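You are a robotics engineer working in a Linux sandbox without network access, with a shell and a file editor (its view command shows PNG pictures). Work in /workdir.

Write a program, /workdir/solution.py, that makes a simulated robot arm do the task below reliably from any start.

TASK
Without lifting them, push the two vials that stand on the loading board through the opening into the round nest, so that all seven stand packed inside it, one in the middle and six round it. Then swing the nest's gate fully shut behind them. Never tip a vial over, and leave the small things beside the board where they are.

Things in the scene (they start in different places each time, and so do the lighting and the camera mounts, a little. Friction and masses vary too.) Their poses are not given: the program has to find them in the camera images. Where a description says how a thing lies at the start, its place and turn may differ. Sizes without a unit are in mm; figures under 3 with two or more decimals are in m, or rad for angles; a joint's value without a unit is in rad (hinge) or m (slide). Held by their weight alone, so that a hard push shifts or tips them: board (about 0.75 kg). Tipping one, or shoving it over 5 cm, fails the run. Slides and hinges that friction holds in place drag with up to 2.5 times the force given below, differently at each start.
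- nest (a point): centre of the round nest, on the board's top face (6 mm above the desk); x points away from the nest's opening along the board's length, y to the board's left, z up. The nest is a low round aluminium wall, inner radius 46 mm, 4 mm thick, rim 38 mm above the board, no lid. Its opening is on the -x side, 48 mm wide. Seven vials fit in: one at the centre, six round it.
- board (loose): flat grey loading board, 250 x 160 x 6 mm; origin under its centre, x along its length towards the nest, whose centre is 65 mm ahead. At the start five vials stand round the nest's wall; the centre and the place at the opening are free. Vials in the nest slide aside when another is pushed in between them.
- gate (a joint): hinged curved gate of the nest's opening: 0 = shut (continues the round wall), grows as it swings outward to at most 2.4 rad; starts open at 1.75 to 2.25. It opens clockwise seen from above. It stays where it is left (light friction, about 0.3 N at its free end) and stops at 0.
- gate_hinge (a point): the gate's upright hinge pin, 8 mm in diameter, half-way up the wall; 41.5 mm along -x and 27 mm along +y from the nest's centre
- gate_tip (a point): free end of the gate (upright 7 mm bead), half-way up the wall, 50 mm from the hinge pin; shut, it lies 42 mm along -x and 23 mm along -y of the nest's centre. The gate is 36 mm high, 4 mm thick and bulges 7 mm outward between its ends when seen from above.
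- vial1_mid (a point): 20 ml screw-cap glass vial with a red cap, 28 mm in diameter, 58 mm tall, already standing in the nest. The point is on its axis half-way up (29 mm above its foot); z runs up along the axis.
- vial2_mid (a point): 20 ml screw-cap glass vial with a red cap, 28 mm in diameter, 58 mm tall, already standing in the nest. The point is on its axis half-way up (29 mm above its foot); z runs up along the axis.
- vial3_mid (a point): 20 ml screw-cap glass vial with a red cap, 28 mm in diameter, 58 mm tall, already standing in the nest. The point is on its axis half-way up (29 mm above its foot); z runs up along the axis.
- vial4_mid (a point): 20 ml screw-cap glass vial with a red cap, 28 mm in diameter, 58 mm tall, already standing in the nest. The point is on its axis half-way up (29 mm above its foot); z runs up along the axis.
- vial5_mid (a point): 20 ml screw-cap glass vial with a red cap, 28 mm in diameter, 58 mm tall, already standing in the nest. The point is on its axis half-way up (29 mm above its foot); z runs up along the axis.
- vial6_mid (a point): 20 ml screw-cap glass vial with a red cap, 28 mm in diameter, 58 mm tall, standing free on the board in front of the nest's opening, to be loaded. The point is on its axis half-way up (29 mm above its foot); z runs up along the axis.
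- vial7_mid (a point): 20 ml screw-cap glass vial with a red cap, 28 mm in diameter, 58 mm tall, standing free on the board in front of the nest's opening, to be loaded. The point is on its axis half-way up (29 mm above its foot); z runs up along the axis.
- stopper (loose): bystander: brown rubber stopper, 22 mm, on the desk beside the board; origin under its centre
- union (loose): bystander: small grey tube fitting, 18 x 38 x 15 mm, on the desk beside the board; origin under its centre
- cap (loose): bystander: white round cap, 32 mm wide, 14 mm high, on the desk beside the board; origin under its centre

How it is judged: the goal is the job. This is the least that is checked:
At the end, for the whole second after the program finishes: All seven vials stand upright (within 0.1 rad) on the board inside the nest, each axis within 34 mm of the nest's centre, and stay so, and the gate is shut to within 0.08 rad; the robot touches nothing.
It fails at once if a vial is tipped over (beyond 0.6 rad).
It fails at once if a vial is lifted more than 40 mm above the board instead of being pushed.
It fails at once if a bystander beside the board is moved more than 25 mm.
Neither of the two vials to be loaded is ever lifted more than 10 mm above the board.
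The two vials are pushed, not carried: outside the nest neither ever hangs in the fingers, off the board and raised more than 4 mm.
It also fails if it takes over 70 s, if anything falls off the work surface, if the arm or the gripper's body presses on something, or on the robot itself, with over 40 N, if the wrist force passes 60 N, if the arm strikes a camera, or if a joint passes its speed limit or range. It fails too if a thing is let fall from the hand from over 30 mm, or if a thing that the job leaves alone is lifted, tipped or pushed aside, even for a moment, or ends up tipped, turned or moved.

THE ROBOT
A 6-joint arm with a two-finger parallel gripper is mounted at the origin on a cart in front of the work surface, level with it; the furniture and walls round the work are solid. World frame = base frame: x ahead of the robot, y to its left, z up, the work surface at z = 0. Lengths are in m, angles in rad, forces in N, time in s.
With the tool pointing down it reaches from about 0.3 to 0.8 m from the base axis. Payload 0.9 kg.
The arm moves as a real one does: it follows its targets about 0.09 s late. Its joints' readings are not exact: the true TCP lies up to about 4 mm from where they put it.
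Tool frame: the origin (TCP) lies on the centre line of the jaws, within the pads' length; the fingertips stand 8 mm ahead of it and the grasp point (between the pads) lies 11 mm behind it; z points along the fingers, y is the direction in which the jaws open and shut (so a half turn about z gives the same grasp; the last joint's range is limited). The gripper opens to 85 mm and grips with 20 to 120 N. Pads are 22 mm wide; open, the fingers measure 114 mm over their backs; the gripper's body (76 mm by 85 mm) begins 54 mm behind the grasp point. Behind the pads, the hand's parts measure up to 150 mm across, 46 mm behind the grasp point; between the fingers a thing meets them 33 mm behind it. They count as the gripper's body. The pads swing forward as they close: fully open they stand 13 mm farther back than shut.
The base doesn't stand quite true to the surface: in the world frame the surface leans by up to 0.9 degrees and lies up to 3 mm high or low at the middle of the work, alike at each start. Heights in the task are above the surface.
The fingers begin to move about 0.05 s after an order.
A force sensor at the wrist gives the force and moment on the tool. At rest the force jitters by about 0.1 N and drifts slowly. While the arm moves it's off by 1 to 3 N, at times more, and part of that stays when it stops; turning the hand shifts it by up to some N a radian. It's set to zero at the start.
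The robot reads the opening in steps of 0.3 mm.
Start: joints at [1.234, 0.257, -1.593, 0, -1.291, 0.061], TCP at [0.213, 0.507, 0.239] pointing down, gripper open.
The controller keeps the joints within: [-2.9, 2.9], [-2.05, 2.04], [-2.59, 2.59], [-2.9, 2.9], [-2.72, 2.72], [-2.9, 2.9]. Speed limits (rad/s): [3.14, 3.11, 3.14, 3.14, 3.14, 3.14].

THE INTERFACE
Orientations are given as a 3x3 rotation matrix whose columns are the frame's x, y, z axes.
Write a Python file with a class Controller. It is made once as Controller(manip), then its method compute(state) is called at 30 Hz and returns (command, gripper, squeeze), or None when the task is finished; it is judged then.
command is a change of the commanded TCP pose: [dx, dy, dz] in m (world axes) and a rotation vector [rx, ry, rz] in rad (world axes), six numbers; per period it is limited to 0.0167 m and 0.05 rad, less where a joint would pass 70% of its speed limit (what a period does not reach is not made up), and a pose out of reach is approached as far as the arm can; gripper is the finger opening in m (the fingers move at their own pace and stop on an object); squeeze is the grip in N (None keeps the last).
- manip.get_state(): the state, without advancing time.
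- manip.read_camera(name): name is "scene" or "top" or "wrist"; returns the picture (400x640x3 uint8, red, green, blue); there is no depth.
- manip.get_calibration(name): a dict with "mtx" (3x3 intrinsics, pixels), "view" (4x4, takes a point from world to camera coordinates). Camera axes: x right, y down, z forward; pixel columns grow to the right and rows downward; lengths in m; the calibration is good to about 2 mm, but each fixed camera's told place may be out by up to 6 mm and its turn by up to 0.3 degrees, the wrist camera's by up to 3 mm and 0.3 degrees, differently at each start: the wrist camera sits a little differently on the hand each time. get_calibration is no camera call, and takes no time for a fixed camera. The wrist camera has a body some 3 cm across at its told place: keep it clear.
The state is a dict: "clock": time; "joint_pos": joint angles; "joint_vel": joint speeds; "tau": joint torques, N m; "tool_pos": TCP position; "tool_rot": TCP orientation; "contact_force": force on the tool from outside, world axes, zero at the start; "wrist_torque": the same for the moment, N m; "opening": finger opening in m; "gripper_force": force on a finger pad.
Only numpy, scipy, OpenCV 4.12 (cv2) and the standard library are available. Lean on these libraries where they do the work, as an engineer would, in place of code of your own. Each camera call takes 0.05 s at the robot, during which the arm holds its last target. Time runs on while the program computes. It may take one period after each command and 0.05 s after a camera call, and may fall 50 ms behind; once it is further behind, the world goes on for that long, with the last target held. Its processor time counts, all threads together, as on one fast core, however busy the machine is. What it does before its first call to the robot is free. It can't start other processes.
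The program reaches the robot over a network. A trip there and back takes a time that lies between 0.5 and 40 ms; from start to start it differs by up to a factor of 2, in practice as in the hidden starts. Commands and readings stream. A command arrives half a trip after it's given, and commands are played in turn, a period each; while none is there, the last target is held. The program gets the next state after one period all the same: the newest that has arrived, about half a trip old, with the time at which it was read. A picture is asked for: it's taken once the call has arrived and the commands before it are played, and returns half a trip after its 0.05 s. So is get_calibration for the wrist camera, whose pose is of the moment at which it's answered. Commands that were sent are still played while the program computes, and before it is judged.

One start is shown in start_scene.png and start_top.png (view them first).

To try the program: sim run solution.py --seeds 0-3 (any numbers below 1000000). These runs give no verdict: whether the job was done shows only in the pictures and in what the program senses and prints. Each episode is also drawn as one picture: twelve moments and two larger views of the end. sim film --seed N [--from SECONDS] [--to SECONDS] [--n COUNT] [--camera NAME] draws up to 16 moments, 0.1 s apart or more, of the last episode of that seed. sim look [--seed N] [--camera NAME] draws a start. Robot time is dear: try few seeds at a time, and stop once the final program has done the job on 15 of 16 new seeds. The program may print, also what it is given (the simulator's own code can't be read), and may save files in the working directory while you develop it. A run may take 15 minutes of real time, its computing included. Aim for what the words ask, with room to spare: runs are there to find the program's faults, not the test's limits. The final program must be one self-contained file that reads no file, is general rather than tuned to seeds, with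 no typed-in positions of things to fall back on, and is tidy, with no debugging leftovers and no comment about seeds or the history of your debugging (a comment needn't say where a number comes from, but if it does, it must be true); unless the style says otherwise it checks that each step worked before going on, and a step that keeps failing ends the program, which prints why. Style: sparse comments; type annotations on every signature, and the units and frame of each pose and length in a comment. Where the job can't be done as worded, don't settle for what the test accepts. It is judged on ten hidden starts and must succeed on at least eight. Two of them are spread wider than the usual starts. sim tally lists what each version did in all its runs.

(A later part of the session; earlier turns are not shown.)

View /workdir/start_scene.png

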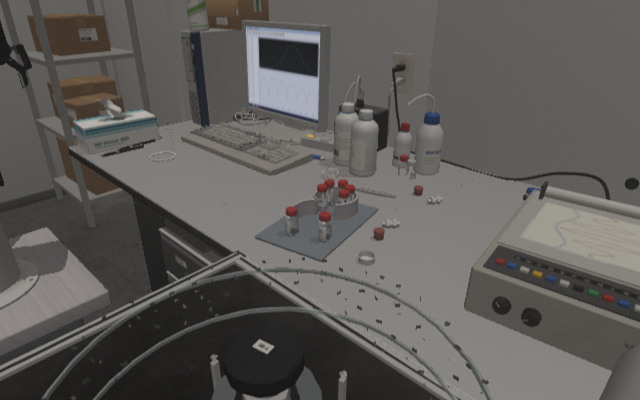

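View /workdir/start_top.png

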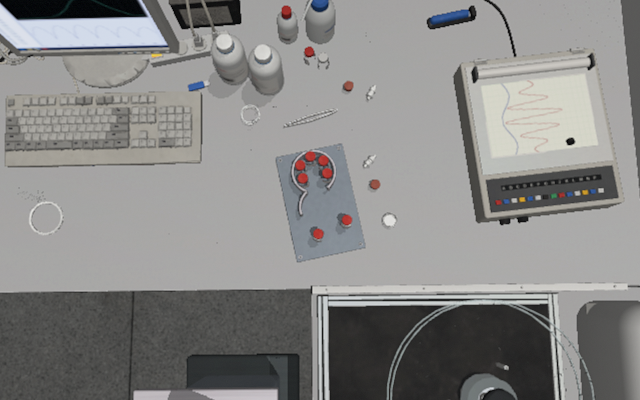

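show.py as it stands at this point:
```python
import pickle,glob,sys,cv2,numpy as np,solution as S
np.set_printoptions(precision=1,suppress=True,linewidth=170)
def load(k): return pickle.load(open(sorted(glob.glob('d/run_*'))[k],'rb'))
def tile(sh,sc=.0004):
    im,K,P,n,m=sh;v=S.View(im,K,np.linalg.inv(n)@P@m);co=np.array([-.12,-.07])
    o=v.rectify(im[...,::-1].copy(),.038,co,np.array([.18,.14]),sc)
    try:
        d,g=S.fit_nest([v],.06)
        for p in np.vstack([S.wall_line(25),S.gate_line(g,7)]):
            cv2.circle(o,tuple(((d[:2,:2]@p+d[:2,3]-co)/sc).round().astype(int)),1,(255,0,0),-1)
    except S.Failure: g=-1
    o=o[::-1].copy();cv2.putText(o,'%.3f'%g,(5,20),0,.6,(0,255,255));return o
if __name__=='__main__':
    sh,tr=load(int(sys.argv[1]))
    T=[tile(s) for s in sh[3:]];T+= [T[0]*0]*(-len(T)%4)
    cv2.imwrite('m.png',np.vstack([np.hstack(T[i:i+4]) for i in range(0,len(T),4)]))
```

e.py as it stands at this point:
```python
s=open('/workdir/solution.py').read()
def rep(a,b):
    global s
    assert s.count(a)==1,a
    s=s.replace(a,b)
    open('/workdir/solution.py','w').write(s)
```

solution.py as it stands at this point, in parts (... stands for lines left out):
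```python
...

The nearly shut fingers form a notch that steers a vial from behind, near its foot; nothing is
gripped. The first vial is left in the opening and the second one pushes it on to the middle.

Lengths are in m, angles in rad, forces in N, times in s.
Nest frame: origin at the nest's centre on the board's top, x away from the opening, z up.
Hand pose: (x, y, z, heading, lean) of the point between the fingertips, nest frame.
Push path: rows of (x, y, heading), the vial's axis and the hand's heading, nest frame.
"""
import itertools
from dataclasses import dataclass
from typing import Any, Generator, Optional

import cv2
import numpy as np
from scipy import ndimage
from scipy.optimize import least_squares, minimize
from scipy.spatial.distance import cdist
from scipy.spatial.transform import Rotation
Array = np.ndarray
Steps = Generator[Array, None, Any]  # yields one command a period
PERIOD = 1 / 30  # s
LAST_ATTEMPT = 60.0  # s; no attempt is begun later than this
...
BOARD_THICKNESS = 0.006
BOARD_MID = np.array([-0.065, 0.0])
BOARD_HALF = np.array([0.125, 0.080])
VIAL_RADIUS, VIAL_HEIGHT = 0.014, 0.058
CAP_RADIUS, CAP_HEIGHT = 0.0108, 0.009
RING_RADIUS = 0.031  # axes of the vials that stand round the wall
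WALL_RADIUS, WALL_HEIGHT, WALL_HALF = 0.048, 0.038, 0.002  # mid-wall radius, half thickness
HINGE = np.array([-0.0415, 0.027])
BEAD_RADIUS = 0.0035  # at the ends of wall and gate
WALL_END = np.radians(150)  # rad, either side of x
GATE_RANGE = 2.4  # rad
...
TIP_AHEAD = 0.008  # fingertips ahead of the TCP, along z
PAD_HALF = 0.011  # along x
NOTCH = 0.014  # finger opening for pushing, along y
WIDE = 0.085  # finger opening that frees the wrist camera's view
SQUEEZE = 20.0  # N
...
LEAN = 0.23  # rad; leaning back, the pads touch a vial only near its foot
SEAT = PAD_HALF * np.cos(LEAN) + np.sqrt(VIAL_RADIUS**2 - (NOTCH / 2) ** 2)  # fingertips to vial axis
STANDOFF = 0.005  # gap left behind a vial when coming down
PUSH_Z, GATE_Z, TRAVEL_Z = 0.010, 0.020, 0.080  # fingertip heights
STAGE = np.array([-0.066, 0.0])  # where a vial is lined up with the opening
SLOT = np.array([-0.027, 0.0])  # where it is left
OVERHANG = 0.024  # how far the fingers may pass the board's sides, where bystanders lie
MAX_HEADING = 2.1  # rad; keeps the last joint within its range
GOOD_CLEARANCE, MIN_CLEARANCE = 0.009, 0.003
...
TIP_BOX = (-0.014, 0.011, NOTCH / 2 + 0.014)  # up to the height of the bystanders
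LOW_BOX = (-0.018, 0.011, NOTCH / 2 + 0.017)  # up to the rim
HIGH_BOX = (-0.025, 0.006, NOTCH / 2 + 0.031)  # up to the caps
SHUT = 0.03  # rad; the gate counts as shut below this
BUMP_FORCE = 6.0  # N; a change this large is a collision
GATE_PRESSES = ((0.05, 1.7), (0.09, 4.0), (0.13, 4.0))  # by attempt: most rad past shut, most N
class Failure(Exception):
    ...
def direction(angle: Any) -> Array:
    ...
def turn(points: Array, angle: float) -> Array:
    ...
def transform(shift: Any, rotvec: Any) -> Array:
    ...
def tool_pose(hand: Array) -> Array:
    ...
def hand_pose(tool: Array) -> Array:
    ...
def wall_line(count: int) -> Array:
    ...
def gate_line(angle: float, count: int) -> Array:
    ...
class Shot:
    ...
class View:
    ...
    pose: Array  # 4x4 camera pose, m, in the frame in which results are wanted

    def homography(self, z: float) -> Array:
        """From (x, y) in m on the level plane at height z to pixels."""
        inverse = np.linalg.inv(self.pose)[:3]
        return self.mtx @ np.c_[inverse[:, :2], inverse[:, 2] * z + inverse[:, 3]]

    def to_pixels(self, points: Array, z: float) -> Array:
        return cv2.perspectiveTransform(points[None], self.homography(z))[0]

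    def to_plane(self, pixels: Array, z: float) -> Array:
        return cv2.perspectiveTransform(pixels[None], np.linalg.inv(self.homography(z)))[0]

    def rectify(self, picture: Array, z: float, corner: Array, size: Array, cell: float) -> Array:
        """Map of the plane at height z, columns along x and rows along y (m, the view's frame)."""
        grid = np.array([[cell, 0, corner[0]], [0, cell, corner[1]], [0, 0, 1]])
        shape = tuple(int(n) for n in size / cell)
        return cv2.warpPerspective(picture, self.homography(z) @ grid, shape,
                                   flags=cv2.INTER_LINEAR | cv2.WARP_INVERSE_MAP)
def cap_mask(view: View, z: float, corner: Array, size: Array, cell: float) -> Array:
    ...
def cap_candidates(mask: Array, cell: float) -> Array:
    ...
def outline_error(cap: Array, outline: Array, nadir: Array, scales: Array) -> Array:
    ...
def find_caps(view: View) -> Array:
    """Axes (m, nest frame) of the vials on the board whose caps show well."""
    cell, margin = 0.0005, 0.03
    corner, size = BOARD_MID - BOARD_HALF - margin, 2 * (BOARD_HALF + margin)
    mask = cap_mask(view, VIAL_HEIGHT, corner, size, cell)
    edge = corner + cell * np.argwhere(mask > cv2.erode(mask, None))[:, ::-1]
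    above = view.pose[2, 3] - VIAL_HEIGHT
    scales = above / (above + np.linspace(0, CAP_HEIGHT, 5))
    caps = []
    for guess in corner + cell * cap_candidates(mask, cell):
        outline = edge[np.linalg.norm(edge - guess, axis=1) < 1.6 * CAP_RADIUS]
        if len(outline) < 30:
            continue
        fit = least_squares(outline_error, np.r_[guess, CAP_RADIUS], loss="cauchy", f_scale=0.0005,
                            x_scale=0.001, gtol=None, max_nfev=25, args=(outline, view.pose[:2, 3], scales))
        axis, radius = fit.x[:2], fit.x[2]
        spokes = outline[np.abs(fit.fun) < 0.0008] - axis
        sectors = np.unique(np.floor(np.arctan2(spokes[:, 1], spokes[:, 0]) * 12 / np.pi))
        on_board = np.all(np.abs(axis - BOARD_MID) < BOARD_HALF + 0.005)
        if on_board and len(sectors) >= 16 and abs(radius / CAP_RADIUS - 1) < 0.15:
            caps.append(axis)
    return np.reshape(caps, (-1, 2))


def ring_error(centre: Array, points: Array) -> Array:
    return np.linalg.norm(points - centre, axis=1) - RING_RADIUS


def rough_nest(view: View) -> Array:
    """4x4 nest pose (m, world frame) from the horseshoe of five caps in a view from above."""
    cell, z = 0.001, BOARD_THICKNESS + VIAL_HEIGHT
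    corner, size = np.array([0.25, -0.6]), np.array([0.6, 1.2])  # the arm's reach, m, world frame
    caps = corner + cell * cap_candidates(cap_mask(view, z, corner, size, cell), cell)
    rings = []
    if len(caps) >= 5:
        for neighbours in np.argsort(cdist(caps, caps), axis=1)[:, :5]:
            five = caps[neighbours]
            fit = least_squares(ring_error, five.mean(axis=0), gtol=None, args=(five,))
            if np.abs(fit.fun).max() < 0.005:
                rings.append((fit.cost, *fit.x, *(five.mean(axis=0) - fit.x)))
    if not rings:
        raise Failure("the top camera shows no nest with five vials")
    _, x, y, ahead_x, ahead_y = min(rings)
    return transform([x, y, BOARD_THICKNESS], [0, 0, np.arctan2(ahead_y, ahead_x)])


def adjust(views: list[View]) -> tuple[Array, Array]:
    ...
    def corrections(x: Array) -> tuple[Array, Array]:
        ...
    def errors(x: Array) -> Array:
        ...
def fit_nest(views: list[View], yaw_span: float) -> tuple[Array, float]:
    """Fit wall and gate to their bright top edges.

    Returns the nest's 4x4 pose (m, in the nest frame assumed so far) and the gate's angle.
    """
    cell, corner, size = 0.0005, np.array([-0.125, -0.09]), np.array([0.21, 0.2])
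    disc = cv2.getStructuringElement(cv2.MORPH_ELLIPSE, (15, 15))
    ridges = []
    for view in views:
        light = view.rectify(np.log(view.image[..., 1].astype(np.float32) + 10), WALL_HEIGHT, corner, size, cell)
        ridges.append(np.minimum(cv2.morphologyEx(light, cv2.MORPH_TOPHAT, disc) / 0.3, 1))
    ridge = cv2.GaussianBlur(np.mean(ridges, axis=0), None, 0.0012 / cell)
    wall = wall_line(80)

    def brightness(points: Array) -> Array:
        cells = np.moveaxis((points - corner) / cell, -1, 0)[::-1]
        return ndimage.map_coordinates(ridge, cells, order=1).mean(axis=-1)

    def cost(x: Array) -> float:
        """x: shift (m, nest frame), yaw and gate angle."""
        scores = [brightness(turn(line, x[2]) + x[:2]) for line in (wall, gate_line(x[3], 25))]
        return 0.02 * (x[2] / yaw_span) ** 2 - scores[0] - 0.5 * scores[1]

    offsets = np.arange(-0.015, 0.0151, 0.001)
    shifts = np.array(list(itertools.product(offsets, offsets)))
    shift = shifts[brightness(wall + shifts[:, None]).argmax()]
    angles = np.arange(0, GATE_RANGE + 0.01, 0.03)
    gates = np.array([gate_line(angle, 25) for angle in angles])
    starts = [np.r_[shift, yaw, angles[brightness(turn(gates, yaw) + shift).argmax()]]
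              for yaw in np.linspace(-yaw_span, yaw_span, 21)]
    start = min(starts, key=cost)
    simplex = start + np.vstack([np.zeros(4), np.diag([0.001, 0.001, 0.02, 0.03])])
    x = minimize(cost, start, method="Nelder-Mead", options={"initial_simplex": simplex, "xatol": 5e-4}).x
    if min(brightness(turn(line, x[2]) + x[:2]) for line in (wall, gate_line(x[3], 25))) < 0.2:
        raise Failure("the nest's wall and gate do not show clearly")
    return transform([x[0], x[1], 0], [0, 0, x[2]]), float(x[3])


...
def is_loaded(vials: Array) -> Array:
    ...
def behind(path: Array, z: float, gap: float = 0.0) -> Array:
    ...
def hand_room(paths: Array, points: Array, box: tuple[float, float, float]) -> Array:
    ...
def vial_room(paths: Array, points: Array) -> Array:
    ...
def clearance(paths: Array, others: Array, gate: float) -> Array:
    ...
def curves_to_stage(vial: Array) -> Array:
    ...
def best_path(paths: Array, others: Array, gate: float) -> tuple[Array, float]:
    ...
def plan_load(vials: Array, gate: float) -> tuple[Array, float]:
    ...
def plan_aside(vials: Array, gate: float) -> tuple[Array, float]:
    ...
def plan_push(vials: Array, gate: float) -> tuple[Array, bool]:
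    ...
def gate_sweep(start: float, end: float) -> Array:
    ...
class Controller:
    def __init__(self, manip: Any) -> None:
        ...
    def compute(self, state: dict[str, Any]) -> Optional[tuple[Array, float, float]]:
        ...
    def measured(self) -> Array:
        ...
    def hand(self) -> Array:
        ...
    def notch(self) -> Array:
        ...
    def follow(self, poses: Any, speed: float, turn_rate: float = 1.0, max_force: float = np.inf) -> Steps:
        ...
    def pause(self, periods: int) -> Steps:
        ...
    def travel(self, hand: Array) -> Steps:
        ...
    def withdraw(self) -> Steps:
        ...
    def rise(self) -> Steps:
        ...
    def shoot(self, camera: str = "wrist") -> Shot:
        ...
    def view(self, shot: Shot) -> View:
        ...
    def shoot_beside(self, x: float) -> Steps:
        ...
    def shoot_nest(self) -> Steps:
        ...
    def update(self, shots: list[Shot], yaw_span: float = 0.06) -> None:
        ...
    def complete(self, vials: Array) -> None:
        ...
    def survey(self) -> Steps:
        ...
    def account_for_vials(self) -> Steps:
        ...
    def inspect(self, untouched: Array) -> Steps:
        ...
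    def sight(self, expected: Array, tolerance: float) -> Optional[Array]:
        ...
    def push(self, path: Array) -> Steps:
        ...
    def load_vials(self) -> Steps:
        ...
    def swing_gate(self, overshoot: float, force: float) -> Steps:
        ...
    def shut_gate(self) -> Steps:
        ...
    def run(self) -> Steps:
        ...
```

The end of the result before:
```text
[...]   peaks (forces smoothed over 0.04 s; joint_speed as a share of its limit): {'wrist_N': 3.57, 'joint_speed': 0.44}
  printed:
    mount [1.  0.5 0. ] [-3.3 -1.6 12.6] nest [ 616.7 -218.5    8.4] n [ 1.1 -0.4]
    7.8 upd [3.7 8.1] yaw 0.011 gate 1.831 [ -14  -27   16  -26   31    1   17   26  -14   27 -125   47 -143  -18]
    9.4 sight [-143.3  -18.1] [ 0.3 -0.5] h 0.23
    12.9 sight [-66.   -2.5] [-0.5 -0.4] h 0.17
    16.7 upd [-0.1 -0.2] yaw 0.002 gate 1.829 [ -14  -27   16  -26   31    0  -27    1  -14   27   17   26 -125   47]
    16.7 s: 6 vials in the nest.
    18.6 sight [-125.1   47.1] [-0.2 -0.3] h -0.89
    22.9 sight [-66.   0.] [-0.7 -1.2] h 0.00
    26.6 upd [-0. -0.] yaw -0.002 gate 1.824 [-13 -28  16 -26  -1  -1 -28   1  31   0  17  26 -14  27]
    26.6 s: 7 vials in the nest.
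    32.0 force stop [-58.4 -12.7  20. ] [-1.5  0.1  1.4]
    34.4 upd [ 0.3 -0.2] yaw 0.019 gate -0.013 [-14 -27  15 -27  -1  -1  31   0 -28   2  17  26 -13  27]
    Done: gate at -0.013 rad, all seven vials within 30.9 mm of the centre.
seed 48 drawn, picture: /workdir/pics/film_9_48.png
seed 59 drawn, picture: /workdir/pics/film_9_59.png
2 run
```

```bash
cd /workdir; python3 -c "
from show import *
for k in (-1,-2,-3):
  sh,tr=load(k);low=tr[:,3]<.03
  from scipy import ndimage
  l,n=ndimage.label(low)
  for i in range(1,n+1):
    r=tr[l==i];f=ndimage.uniform_filter1d(r[:,11:14],3,axis=0);d=np.linalg.norm(f-np.median(f,0),axis=1);j=d.argmax()
    print(k,'t %.1f max dF %.1f'%(r[j,0],d[j]),r[j,1:4]*1e3,'min z %.1f'%(r[:,8].min()*1e3))
  print(tr[:,14:].min(0),tr[:,14:].max(0))
"
python3 - <<'E'
import ast,re
s=open('/workdir/solution.py').read();t=ast.parse(s)
for n in set(re.findall(r'\b[A-Z][A-Z_]{2,}\b',s))|{f.name for f in ast.walk(t) if isinstance(f,ast.FunctionDef)}:
    if len(re.findall(r'\b'+n+r'\b',s))<2:print('once',n)
for f in ast.walk(t):
    if isinstance(f,ast.FunctionDef) and (f.returns is None or any(a.annotation is None and a.arg!='self' for a in f.args.args)):print('unannotated',f.name)
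print(max(map(len,s.splitlines())),len(s.splitlines()))
E
sim run solution.py --seeds 1000-1007
```

```text
-1 t 11.5 max dF 1.1 [-107.9  -62.    11.7] min z 7.8
-1 t 24.4 max dF 1.0 [-89.1  -0.2  10. ] min z 8.7
-1 t 33.9 max dF 2.4 [-59.2 -12.4  20. ] min z 17.4
[-0.6 -0.1 -2.   0.  -1.4 -2.3] [ 1.2  0.8 -1.   0.3 -0.6  0.1]
-2 t 15.2 max dF 0.8 [-54.3   0.4  26.4] min z 8.9
-2 t 21.1 max dF 1.2 [-125.9   29.8   10. ] min z 7.3
-2 t 32.1 max dF 3.3 [-58.4 -12.7  20. ] min z 17.6
[-0.6 -0.1 -2.1 -0.3 -1.3 -2.1] [ 1.2  0.6 -1.3  0.3 -0.5  1.1]
-3 t 13.6 max dF 0.8 [-114.9  -36.5   26.4] min z 9.4
-3 t 18.3 max dF 1.1 [-119.6  -31.4   13.5] min z 8.9
-3 t 28.6 max dF 0.8 [-94.8   0.9  10. ] min z 9.6
-3 t 36.5 max dF 0.8 [-54.1   0.6  26.4] min z 9.1
-3 t 43.4 max dF 3.0 [-58.6 -12.6  20. ] min z 18.0
[-0.4 -0.  -2.2  0.  -1.4 -2.4] [ 1.2  0.7 -1.3  0.3 -0.5  0.1]
once compute
once INTER_LINEAR
once __init__
once to_plane
once WARP_INVERSE_MAP
once MORPH_ELLIPSE
once MORPH_TOPHAT
118 641
seed 1000: ran (36.07 s, 0.25 s of it while the program computed)
  peaks (forces smoothed over 0.04 s; joint_speed as a share of its limit): {'wrist_N': 4.12, 'joint_speed': 0.44}
  printed:
    17.4 s: 6 vials in the nest.
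    26.8 s: 7 vials in the nest.
    Done: gate at -0.015 rad, all seven vials within 31.4 mm of the centre.
seed 1001: ran (35.22 s, 0.21 s of it while the program computed)
  peaks (forces smoothed over 0.04 s; joint_speed as a share of its limit): {'wrist_N': 4.18, 'joint_speed': 0.45}
  printed:
    16.4 s: 6 vials in the nest.
    26.2 s: 7 vials in the nest.
    Done: gate at -0.009 rad, all seven vials within 31.5 mm of the centre.
seed 1002: ran (34.84 s, 0.26 s of it while the program computed)
  peaks (forces smoothed over 0.04 s; joint_speed as a share of its limit): {'wrist_N': 3.24, 'joint_speed': 0.43}
  printed:
    16.6 s: 6 vials in the nest.
    25.7 s: 7 vials in the nest.
    Done: gate at -0.004 rad, all seven vials within 31.5 mm of the centre.
seed 1003: ran (35.45 s, 0.26 s of it while the program computed)
  peaks (forces smoothed over 0.04 s; joint_speed as a share of its limit): {'wrist_N': 2.31, 'joint_speed': 0.4}
  printed:
    16.8 s: 6 vials in the nest.
    26.1 s: 7 vials in the nest.
    Done: gate at -0.009 rad, all seven vials within 31.4 mm of the centre.
seed 1004: ran (35.23 s, 0.27 s of it while the program computed)
  peaks (forces smoothed over 0.04 s; joint_speed as a share of its limit): {'wrist_N': 3.45, 'joint_speed': 0.44}
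  printed:
    16.9 s: 6 vials in the nest.
    26.0 s: 7 vials in the nest.
    Done: gate at -0.010 rad, all seven vials within 31.1 mm of the centre.
seed 1005: ran (35.86 s, 0.28 s of it while the program computed)
  peaks (forces smoothed over 0.04 s; joint_speed as a share of its limit): {'wrist_N': 2.67, 'joint_speed': 0.39}
  printed:
    17.0 s: 6 vials in the nest.
    26.5 s: 7 vials in the nest.
    Done: gate at -0.012 rad, all seven vials within 31.1 mm of the centre.
seed 1006: ran (34.89 s, 0.28 s of it while the program computed)
  peaks (forces smoothed over 0.04 s; joint_speed as a share of its limit): {'wrist_N': 2.77, 'joint_speed': 0.42}
  printed:
    16.0 s: 6 vials in the nest.
    25.5 s: 7 vials in the nest.
    Done: gate at -0.014 rad, all seven vials within 31.1 mm of the centre.
seed 1007: ran (35.24 s, 0.29 s of it while the program computed)
  peaks (forces smoothed over 0.04 s; joint_speed as a share of its limit): {'wrist_N': 2.66, 'joint_speed': 0.45}
  printed:
    16.7 s: 6 vials in the nest.
    25.9 s: 7 vials in the nest.
    Done: gate at -0.012 rad, all seven vials within 31.1 mm of the centre.
seed 1000 drawn, picture: /workdir/pics/film_17_1000.png
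seed 1001 drawn, picture: /workdir/pics/film_17_1001.png
seed 1002 drawn, picture: /workdir/pics/film_17_1002.png
seed 1003 drawn, picture: /workdir/pics/film_17_1003.png
seed 1004 drawn, picture: /workdir/pics/film_17_1004.png
seed 1005 drawn, picture: /workdir/pics/film_17_1005.png
seed 1006 drawn, picture: /workdir/pics/film_17_1006.png
seed 1007 drawn, picture: /workdir/pics/film_17_1007.png
8 run
```

```bash
cd /workdir; python3 - <<'E'
from e import rep
rep('''    def to_plane(self, pixels: Array, z: float) -> Array:
        return cv2.perspectiveTransform(pixels[None], np.linalg.inv(self.homography(z)))[0]

''','')
rep('''    def to_pixels(self, points: Array, z: float) -> Array:
''','''    def to_pixels(self, points: Array, z: float) -> Array:
        """Pixels of points at height z (m, the view's frame)."""
''')
rep('''points: Array) -> Array:
    return np.linalg.norm(points - centre''','''points: Array) -> Array:
    """How far (m) points lie off the ring of vials about a centre (m, world frame)."""
    return np.linalg.norm(points - centre''')
rep("    cell, margin = 0.0005, 0.03\n","    cell, margin = 0.0005, 0.03  # m\n")
rep("np.array([0.21, 0.2])\n","np.array([0.21, 0.2])  # m, nest frame\n")
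rep("    cell, z = 0.001, BOARD_THICKNESS + VIAL_HEIGHT\n","    cell, z = 0.001, BOARD_THICKNESS + VIAL_HEIGHT  # m, world frame\n")
rep("Push path: rows of (x, y, heading), the vial's axis and the hand's heading, nest frame.\n","Push path: rows of (x, y, heading), the vial's axis and the hand's heading, nest frame.\nPoints and lengths are in the nest frame unless another frame is named.\n")
E
sed -n 1,65p solution.py; sed -n '/- acting/,$p' solution.py
```

```text
"""Push two vials into the round nest, then swing its gate shut.

The nearly shut fingers form a notch that steers a vial from behind, near its foot; nothing is
gripped. The first vial is left in the opening and the second one pushes it on to the middle.

Lengths are in m, angles in rad, forces in N, times in s.
Nest frame: origin at the nest's centre on the board's top, x away from the opening, z up.
Hand pose: (x, y, z, heading, lean) of the point between the fingertips, nest frame.
Push path: rows of (x, y, heading), the vial's axis and the hand's heading, nest frame.
Points and lengths are in the nest frame unless another frame is named.
"""
import itertools
from dataclasses import dataclass
from typing import Any, Generator, Optional

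import cv2
import numpy as np
from scipy import ndimage
from scipy.optimize import least_squares, minimize
from scipy.spatial.distance import cdist
from scipy.spatial.transform import Rotation

Array = np.ndarray
Steps = Generator[Array, None, Any]  # yields one command a period

PERIOD = 1 / 30  # s
LAST_ATTEMPT = 60.0  # s; no attempt is begun later than this

# Things: m, nest frame
BOARD_THICKNESS = 0.006
BOARD_MID = np.array([-0.065, 0.0])
BOARD_HALF = np.array([0.125, 0.080])
VIAL_RADIUS, VIAL_HEIGHT = 0.014, 0.058
CAP_RADIUS, CAP_HEIGHT = 0.0108, 0.009
RING_RADIUS = 0.031  # axes of the vials that stand round the wall
WALL_RADIUS, WALL_HEIGHT, WALL_HALF = 0.048, 0.038, 0.002  # mid-wall radius, half thickness
HINGE = np.array([-0.0415, 0.027])
BEAD_RADIUS = 0.0035  # at the ends of wall and gate
WALL_END = np.radians(150)  # rad, either side of x
GATE_RANGE = 2.4  # rad

# Hand: m, tool frame
TIP_AHEAD = 0.008  # fingertips ahead of the TCP, along z
PAD_HALF = 0.011  # along x
NOTCH = 0.014  # finger opening for pushing, along y
WIDE = 0.085  # finger opening that frees the wrist camera's view
SQUEEZE = 20.0  # N

# Pushing: m, nest frame
LEAN = 0.23  # rad; leaning back, the pads touch a vial only near its foot
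SEAT = PAD_HALF * np.cos(LEAN) + np.sqrt(VIAL_RADIUS**2 - (NOTCH / 2) ** 2)  # fingertips to vial axis
STANDOFF = 0.005  # gap left behind a vial when coming down
PUSH_Z, GATE_Z, TRAVEL_Z = 0.010, 0.020, 0.080  # fingertip heights
STAGE = np.array([-0.066, 0.0])  # where a vial is lined up with the opening
SLOT = np.array([-0.027, 0.0])  # where it is left
OVERHANG = 0.024  # how far the fingers may pass the board's sides, where bystanders lie
MAX_HEADING = 2.1  # rad; keeps the last joint within its range
GOOD_CLEARANCE, MIN_CLEARANCE = 0.009, 0.003
# Boxes round the leaning hand as (back, front, half width), from the fingertips along the heading
TIP_BOX = (-0.014, 0.011, NOTCH / 2 + 0.014)  # up to the height of the bystanders
LOW_BOX = (-0.018, 0.011, NOTCH / 2 + 0.017)  # up to the rim
HIGH_BOX = (-0.025, 0.006, NOTCH / 2 + 0.031)  # up to the caps

SHUT = 0.03  # rad; the gate counts as shut below this
BUMP_FORCE = 6.0  # N; a change this large is a collision
# ---------------------------------------------------------------- acting


class Controller:
    def __init__(self, manip: Any) -> None:
        self.manip = manip
        self.state = manip.get_state()
        self.target = self.measured()  # 4x4 commanded TCP pose, m, world frame
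        self.opening = WIDE  # m
        self.nest = np.eye(4)  # 4x4 nest pose, m, world frame
        self.mount = np.eye(4)  # 4x4 correction of the wrist camera's pose, m, camera frame
        self.vials = np.empty((0, 2))  # axes, m, nest frame
        self.gate = 0.0  # rad
        self.steps = self.run()

    def compute(self, state: dict[str, Any]) -> Optional[tuple[Array, float, float]]:
        self.state = state
        try:
            command = next(self.steps, None)
        except Failure as failure:
            print(f"Giving up: {failure}.")
            return None
        return None if command is None else (command, self.opening, SQUEEZE)

    def measured(self) -> Array:
        """4x4 TCP pose as read (m, world frame)."""
        pose = np.eye(4)
        pose[:3, :3], pose[:3, 3] = self.state["tool_rot"], self.state["tool_pos"]
        return pose

    def hand(self) -> Array:
        """The commanded hand pose."""
        return hand_pose(np.linalg.inv(self.nest) @ self.target)

    def notch(self) -> Array:
        """Axis (m, nest frame) of a vial seated between the fingers at the commanded pose."""
        hand = self.hand()
        return hand[:2] + SEAT * direction(hand[3])

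    def follow(self, poses: Any, speed: float, turn_rate: float = 1.0, max_force: float = np.inf) -> Steps:
        """Move through hand poses (m/s, rad/s); stop and return False if the force changes by max_force."""
        poses = np.vstack([self.hand(), poses])
        legs = np.diff(poses, axis=0)
        times = np.hypot(np.linalg.norm(legs[:, :3], axis=1) / speed, np.linalg.norm(legs[:, 3:], axis=1) / turn_rate)
        times = np.r_[0, np.cumsum(times + 1e-6)]
        ramp = np.hanning(6 + int(40 * speed))
        pace = np.convolve(np.ones(int(times[-1] / PERIOD) + 1), ramp)
        rest_force = self.state["contact_force"].copy()
        for time in np.cumsum(pace) / pace.sum() * times[-1]:
            if np.linalg.norm(self.state["contact_force"] - rest_force) > max_force:
                return False
            goal = self.nest @ tool_pose(np.array([np.interp(time, times, column) for column in poses.T]))
            spin = Rotation.from_matrix(goal[:3, :3] @ self.target[:3, :3].T).as_rotvec()
            command = np.r_[goal[:3, 3] - self.target[:3, 3], spin]
            self.target = goal
            yield command
        return True

    def pause(self, periods: int) -> Steps:
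        for _ in range(periods):
            yield np.zeros(6)

    def travel(self, hand: Array) -> Steps:
        """Move above the vials to a hand pose and come to rest, making up what the arm left out."""
        for _ in range(3):
            yield from self.follow(hand, 0.28)
            yield from self.pause(8)
            miss = np.linalg.inv(self.target) @ self.measured()
            if np.linalg.norm(miss[:3, 3]) < 0.0025 and Rotation.from_matrix(miss[:3, :3]).magnitude() < 0.015:
                return
            self.target = self.measured()
        raise Failure("the arm does not reach its goal")

    def withdraw(self) -> Steps:
        """Back off from whatever the fingers touch, then rise above the vials."""
        hand = self.hand()
        hand[:2] -= STANDOFF * direction(hand[3])
        yield from self.follow(hand, 0.04)
        yield from self.rise()

    def rise(self) -> Steps:
        hand = self.hand()
        hand[2] = TRAVEL_Z
        yield from self.follow(hand, 0.15)

    def shoot(self, camera: str = "wrist") -> Shot:
        image = self.manip.read_camera(camera)
        calibration = self.manip.get_calibration(camera)
        return Shot(image, np.array(calibration["mtx"]), np.linalg.inv(calibration["view"]))

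    def view(self, shot: Shot) -> View:
        """A wrist picture with its camera pose in the nest frame."""
        return View(shot.image, shot.mtx, np.linalg.inv(self.nest) @ shot.pose @ self.mount)

    def shoot_beside(self, x: float) -> Steps:
        """Picture of the whole board, looking across it at x (m, nest frame)."""
        self.opening = WIDE
        yield from self.travel(np.array([x, -0.075, 0.115, np.pi / 2, LEAN]))
        return self.shoot()

    def shoot_nest(self) -> Steps:
        self.opening = WIDE
        yield from self.travel(np.array([-0.085, 0.0, 0.09, 0.0, LEAN]))
        return self.shoot()

    def update(self, shots: list[Shot], yaw_span: float = 0.06) -> None:
        """Take nest, gate and vials from wrist pictures; later pictures override earlier ones."""
        correction, self.gate = fit_nest([self.view(shot) for shot in shots], yaw_span)
        self.nest = self.nest @ correction
        self.vials = np.empty((0, 2))
        for shot in reversed(shots):
            self.complete(find_caps(self.view(shot)))

    def complete(self, vials: Array) -> None:
        """Add those of the vial axes (m, nest frame) that are not known yet."""
        new = cdist(vials, self.vials).min(axis=1, initial=np.inf) > VIAL_RADIUS
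        self.vials = np.vstack([self.vials, vials[new]])

    def survey(self) -> Steps:
        """Find the board from above, then measure it, and the camera's mount, from close by."""
        top = self.shoot("top")
        self.nest = rough_nest(View(top.image, top.mtx, top.pose))
        shots = []
        for x in (-0.035, -0.12):
            shots.append((yield from self.shoot_beside(x)))
        shots.append((yield from self.shoot_nest()))
        plane, self.mount = adjust([self.view(shot) for shot in shots])
        self.nest = self.nest @ plane
        self.update(shots, yaw_span=0.35)
        yield from self.account_for_vials()

    def account_for_vials(self) -> Steps:
        for x in (-0.075, -0.13):
            if len(self.vials) != 7:
                self.update([(yield from self.shoot_beside(x))])
        if len(self.vials) != 7:
            raise Failure(f"{len(self.vials)} upright vials are in sight instead of 7")

    def inspect(self, untouched: Array) -> Steps:
        """Look at the nest; untouched are the axes (m, nest frame) of vials that may be out of view."""
        self.update([(yield from self.shoot_nest())])
        self.complete(untouched)
        yield from self.account_for_vials()

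    def sight(self, expected: Array, tolerance: float) -> Optional[Array]:
        """Axis of the vial that now stands within tolerance of the expected one (m, nest frame)."""
        caps = find_caps(self.view(self.shoot()))
        near = caps[np.linalg.norm(caps - expected, axis=1) < tolerance]
        return near[0] if len(near) else None

    def push(self, path: Array) -> Steps:
        """Push a vial along a path; return its axis (m, nest frame) if it ends up in the notch."""
        self.opening = NOTCH
        yield from self.travel(behind(path[0], TRAVEL_Z, STANDOFF)[0])
        vial = self.sight(path[0, :2], 0.006)
        if vial is None:
            return None
        path = path + np.outer(np.linspace(1, 0, len(path)), np.r_[vial - path[0, :2], 0])
        landing = [behind(path[0], z, STANDOFF)[0] for z in (TRAVEL_Z - 0.01, PUSH_Z)]
        if not (yield from self.follow(landing, 0.09, max_force=BUMP_FORCE)):
            return None
        yield from self.follow(behind(path[0], PUSH_Z), 0.02)
        if not (yield from self.follow(behind(path, PUSH_Z), 0.055, 0.8, BUMP_FORCE)):
            return None
        yield from self.pause(6)
        return self.sight(path[-1, :2], 0.005)

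    def load_vials(self) -> Steps:
        for _ in range(6):
            if is_loaded(self.vials).all() or self.state["clock"] > LAST_ATTEMPT:
                break
            path, loading = plan_push(self.vials, self.gate)
            free = self.vials[~is_loaded(self.vials)]
            untouched = free[np.linalg.norm(free - path[0, :2], axis=1) > VIAL_RADIUS]
            vial = yield from self.push(path)
            if vial is None:
                print("The vial did not follow the push; looking again.")
                untouched = untouched[:0]
            elif loading:
                aim = np.r_[SLOT + self.notch() - vial, 0]  # allows for where the vial really sits
                entry = np.linspace(np.r_[self.notch(), path[-1, 2]], aim, 8)
                yield from self.follow(behind(entry, PUSH_Z), 0.03, max_force=BUMP_FORCE)
            else:
                untouched = np.vstack([untouched, vial])
            yield from self.withdraw()
            yield from self.inspect(untouched)
            print(f"{self.state['clock']:.1f} s: {is_loaded(self.vials).sum()} vials in the nest.")
        if not is_loaded(self.vials).all():
            raise Failure("a vial is still outside the nest")

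    def swing_gate(self, overshoot: float, force: float) -> Steps:
        """Sweep the shut fingers round the hinge until they meet force (N) or are overshoot (rad) past shut."""
        run_up = 0.1  # rad, taken slowly
        sweep = gate_sweep(self.gate + min(0.5, 0.25 + self.gate), run_up)
        self.opening = 0.0
        yield from self.travel(np.r_[sweep[0, :2], TRAVEL_Z, sweep[0, 3:]])
        if not (yield from self.follow(sweep[0], 0.09, max_force=BUMP_FORCE)):
            yield from self.rise()
            return
        if (yield from self.follow(sweep, 0.06, max_force=BUMP_FORCE)):
            yield from self.pause(5)
            yield from self.follow(gate_sweep(run_up, -overshoot), 0.006, max_force=force)
            yield from self.pause(4)
        yield from self.withdraw()

    def shut_gate(self) -> Steps:
        for overshoot, force in GATE_PRESSES:
            if self.state["clock"] > LAST_ATTEMPT:
                break
            yield from self.swing_gate(overshoot, force)
            yield from self.inspect(np.empty((0, 2)))
            if self.gate < SHUT and is_loaded(self.vials).all():
                return
        raise Failure(f"the gate stays {self.gate:.2f} rad open, {is_loaded(self.vials).sum()} vials inside")

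    def run(self) -> Steps:
        yield from self.survey()
        yield from self.load_vials()
        yield from self.shut_gate()
        outermost = np.linalg.norm(self.vials, axis=1).max()
        print(f"Done: gate at {self.gate:.3f} rad, all seven vials within {1000 * outermost:.1f} mm of the centre.")
```

```bash
cd /workdir; sim run solution.py --seeds 2000-2007 | tee f1.txt | grep -vE "drawn|printed"
```

```text
seed 2000: ran (34.24 s, 0.2 s of it while the program computed)
  peaks (forces smoothed over 0.04 s; joint_speed as a share of its limit): {'wrist_N': 3.47, 'joint_speed': 0.43}
    16.1 s: 6 vials in the nest.
    25.0 s: 7 vials in the nest.
    Done: gate at -0.012 rad, all seven vials within 31.5 mm of the centre.
seed 2001: ran (35.22 s, 0.2 s of it while the program computed)
  peaks (forces smoothed over 0.04 s; joint_speed as a share of its limit): {'wrist_N': 3.61, 'joint_speed': 0.35}
    16.9 s: 6 vials in the nest.
    26.0 s: 7 vials in the nest.
    Done: gate at -0.012 rad, all seven vials within 31.4 mm of the centre.
seed 2002: ran (34.43 s, 0.22 s of it while the program computed)
  peaks (forces smoothed over 0.04 s; joint_speed as a share of its limit): {'wrist_N': 2.31, 'joint_speed': 0.44}
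    16.1 s: 6 vials in the nest.
    25.1 s: 7 vials in the nest.
    Done: gate at -0.012 rad, all seven vials within 31.3 mm of the centre.
seed 2003: ran (34.31 s, 0.26 s of it while the program computed)
  peaks (forces smoothed over 0.04 s; joint_speed as a share of its limit): {'wrist_N': 3.55, 'joint_speed': 0.37}
    16.5 s: 6 vials in the nest.
    25.0 s: 7 vials in the nest.
    Done: gate at -0.007 rad, all seven vials within 30.7 mm of the centre.
seed 2004: ran (34.85 s, 0.27 s of it while the program computed)
  peaks (forces smoothed over 0.04 s; joint_speed as a share of its limit): {'wrist_N': 2.54, 'joint_speed': 0.38}
    16.3 s: 6 vials in the nest.
    25.7 s: 7 vials in the nest.
    Done: gate at -0.011 rad, all seven vials within 31.4 mm of the centre.
seed 2005: ran (34.45 s, 0.27 s of it while the program computed)
  peaks (forces smoothed over 0.04 s; joint_speed as a share of its limit): {'wrist_N': 2.17, 'joint_speed': 0.34}
    16.1 s: 6 vials in the nest.
    25.7 s: 7 vials in the nest.
    Done: gate at 0.004 rad, all seven vials within 31.1 mm of the centre.
seed 2006: ran (34.9 s, 0.27 s of it while the program computed)
  peaks (forces smoothed over 0.04 s; joint_speed as a share of its limit): {'wrist_N': 2.98, 'joint_speed': 0.44}
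    16.2 s: 6 vials in the nest.
    25.8 s: 7 vials in the nest.
    Done: gate at -0.012 rad, all seven vials within 31.1 mm of the centre.
seed 2007: ran (35.31 s, 0.24 s of it while the program computed)
  peaks (forces smoothed over 0.04 s; joint_speed as a share of its limit): {'wrist_N': 2.32, 'joint_speed': 0.38}
    17.1 s: 6 vials in the nest.
    26.1 s: 7 vials in the nest.
    Done: gate at -0.010 rad, all seven vials within 31.1 mm of the centre.
8 run
```

```bash
cd /workdir; sim run solution.py --seeds 2008-2015 | tee f2.txt | grep -vE "drawn|printed|in the nest"; sim tally solution.py | tail -8
python3 -c "
import cv2,numpy as np,re
F=re.findall(r'picture: (\S+)',open('f1.txt').read()+open('f2.txt').read())
I=[cv2.imread(f)[690:1030,140:560] for f in F]
cv2.imwrite('m.png',np.vstack([np.hstack(I[i:i+4]) for i in range(0,16,4)]))
T=[]
for f in F:
    im=cv2.imread(f);a=im[70:160,110:200];b=im[520:610,1010:1100]
    T.append(cv2.resize(np.hstack([a,b]),None,fx=2.5,fy=2.5,interpolation=cv2.INTER_CUBIC))
cv2.imwrite('m2.png',np.vstack([np.hstack(T[i:i+4]) for i in range(0,16,4)]))"
```

View /workdir/m.png

View /workdir/m2.png

```text
seed 2008: ran (34.93 s, 0.26 s of it while the program computed)
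  peaks (forces smoothed over 0.04 s; joint_speed as a share of its limit): {'wrist_N': 2.31, 'joint_speed': 0.46}
    Done: gate at -0.010 rad, all seven vials within 31.5 mm of the centre.
seed 2009: ran (34.24 s, 0.33 s of it while the program computed)
  peaks (forces smoothed over 0.04 s; joint_speed as a share of its limit): {'wrist_N': 2.89, 'joint_speed': 0.43}
    Done: gate at -0.014 rad, all seven vials within 31.1 mm of the centre.
seed 2010: ran (35.01 s, 0.26 s of it while the program computed)
  peaks (forces smoothed over 0.04 s; joint_speed as a share of its limit): {'wrist_N': 2.68, 'joint_speed': 0.44}
    Done: gate at -0.009 rad, all seven vials within 31.2 mm of the centre.
seed 2011: ran (34.8 s, 0.28 s of it while the program computed)
  peaks (forces smoothed over 0.04 s; joint_speed as a share of its limit): {'wrist_N': 3.68, 'joint_speed': 0.41}
    Done: gate at -0.014 rad, all seven vials within 31.0 mm of the centre.
seed 2012: ran (36.08 s, 0.27 s of it while the program computed)
  peaks (forces smoothed over 0.04 s; joint_speed as a share of its limit): {'wrist_N': 3.42, 'joint_speed': 0.4}
    Done: gate at 0.002 rad, all seven vials within 30.9 mm of the centre.
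seed 2013: ran (35.9 s, 0.27 s of it while the program computed)
  peaks (forces smoothed over 0.04 s; joint_speed as a share of its limit): {'wrist_N': 4.05, 'joint_speed': 0.36}
    Done: gate at -0.016 rad, all seven vials within 31.2 mm of the centre.
seed 2014: ran (34.68 s, 0.25 s of it while the program computed)
  peaks (forces smoothed over 0.04 s; joint_speed as a share of its limit): {'wrist_N': 4.71, 'joint_speed': 0.43}
    Done: gate at -0.007 rad, all seven vials within 31.2 mm of the centre.
seed 2015: ran (34.18 s, 0.24 s of it while the program computed)
  peaks (forces smoothed over 0.04 s; joint_speed as a share of its limit): {'wrist_N': 1.9, 'joint_speed': 0.36}
    Done: gate at 0.014 rad, all seven vials within 31.2 mm of the centre.
8 run
version 1, probe0.py: 1 runs, on seeds 1; peak wrist force 0 N, highest fall 0 mm, largest shift of a thing to be left alone 0 mm
version 2, probe1.py: 1 runs, on seeds 1; peak wrist force 2 N, highest fall 0 mm, largest shift of a thing to be left alone 0 mm
version 3, dev.py: 1 runs, on seeds 1; peak wrist force 2 N, highest fall 0 mm, largest shift of a thing to be left alone 0 mm
version 4, dev.py: 3 runs, on seeds 20,41,77; peak wrist force 3 N, highest fall 0 mm, largest shift of a thing to be left alone 0 mm
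version 5, dev2.py: 1 runs, on seeds 53; peak wrist force 4 N, highest fall 0 mm, largest shift of a thing to be left alone 0 mm
version 6, dev.py: 2 runs, on seeds 48,59; peak wrist force 4 N, highest fall 0 mm, largest shift of a thing to be left alone 0 mm
version 7, solution.py: 8 runs, on seeds 1000-1007; peak wrist force 4 N, highest fall 0 mm, largest shift of a thing to be left alone 0 mm
version 8, solution.py as it stands: 16 runs, on seeds 2000-2015; peak wrist force 5 N, highest fall 0 mm, largest shift of a thing to be left alone 0 mm
```

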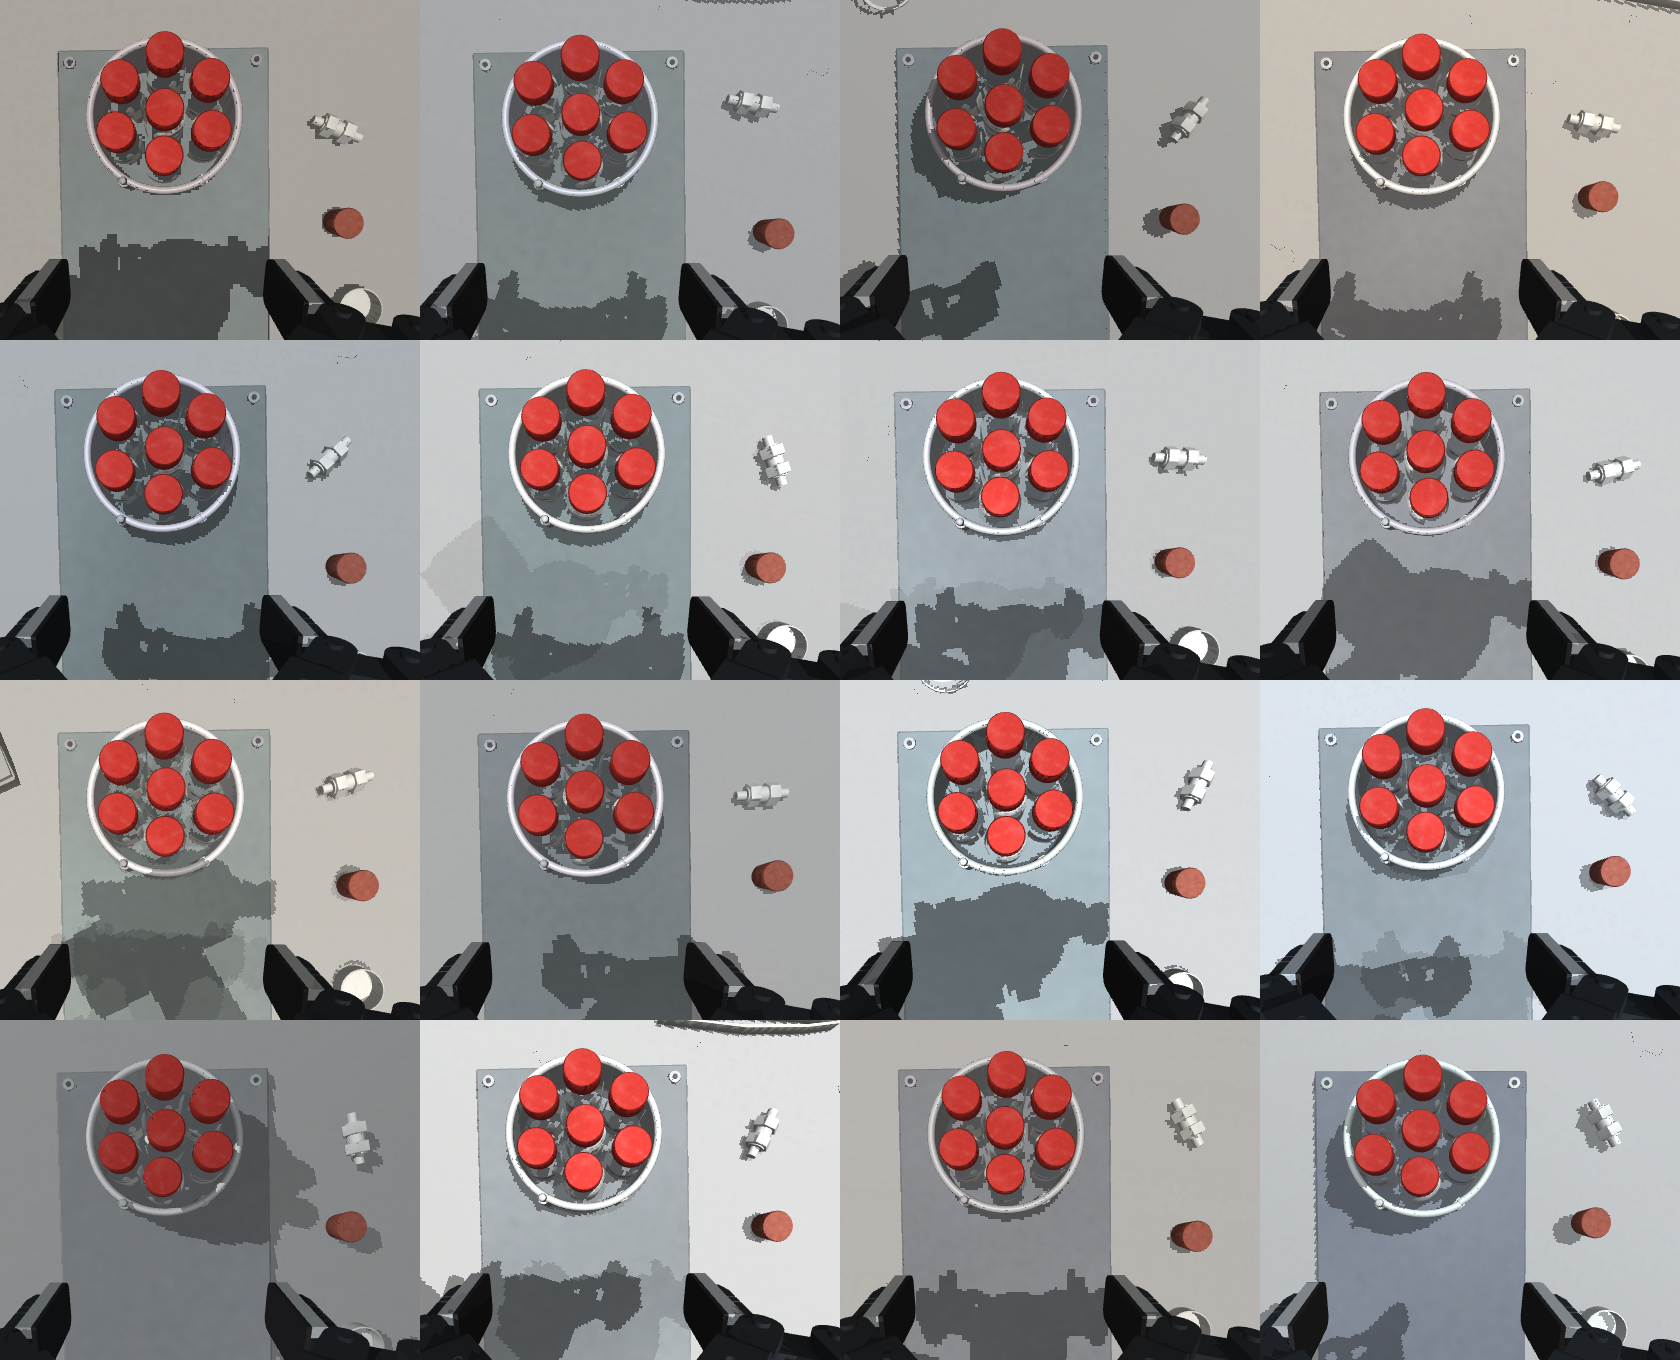

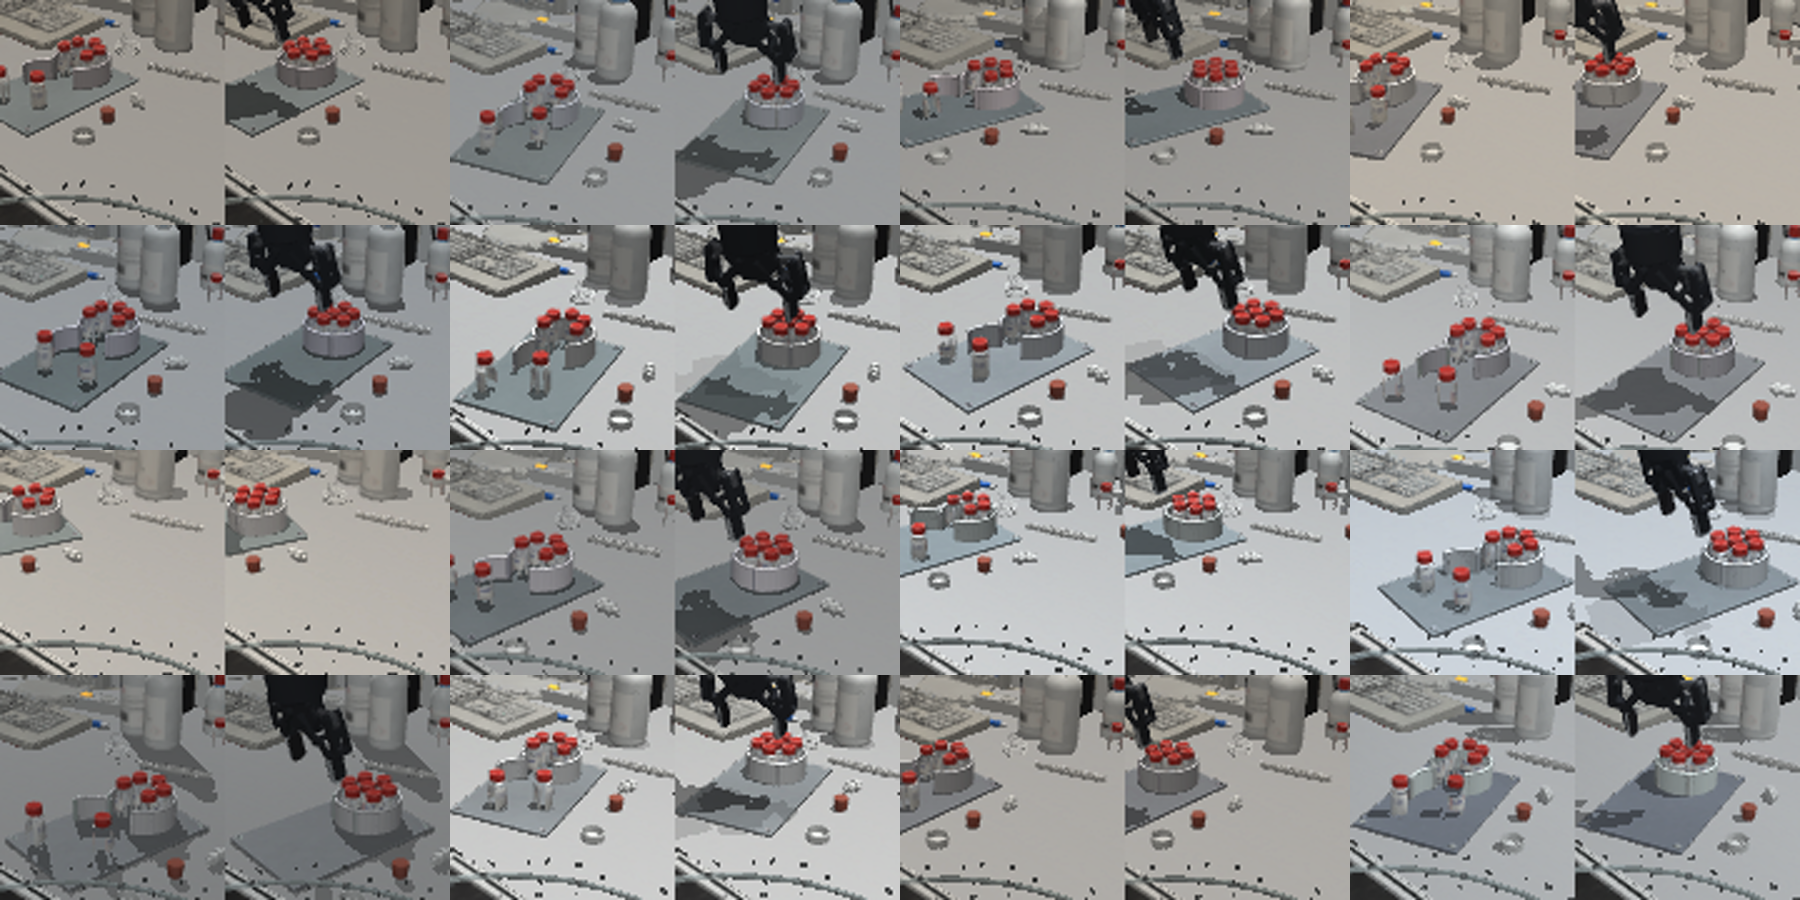

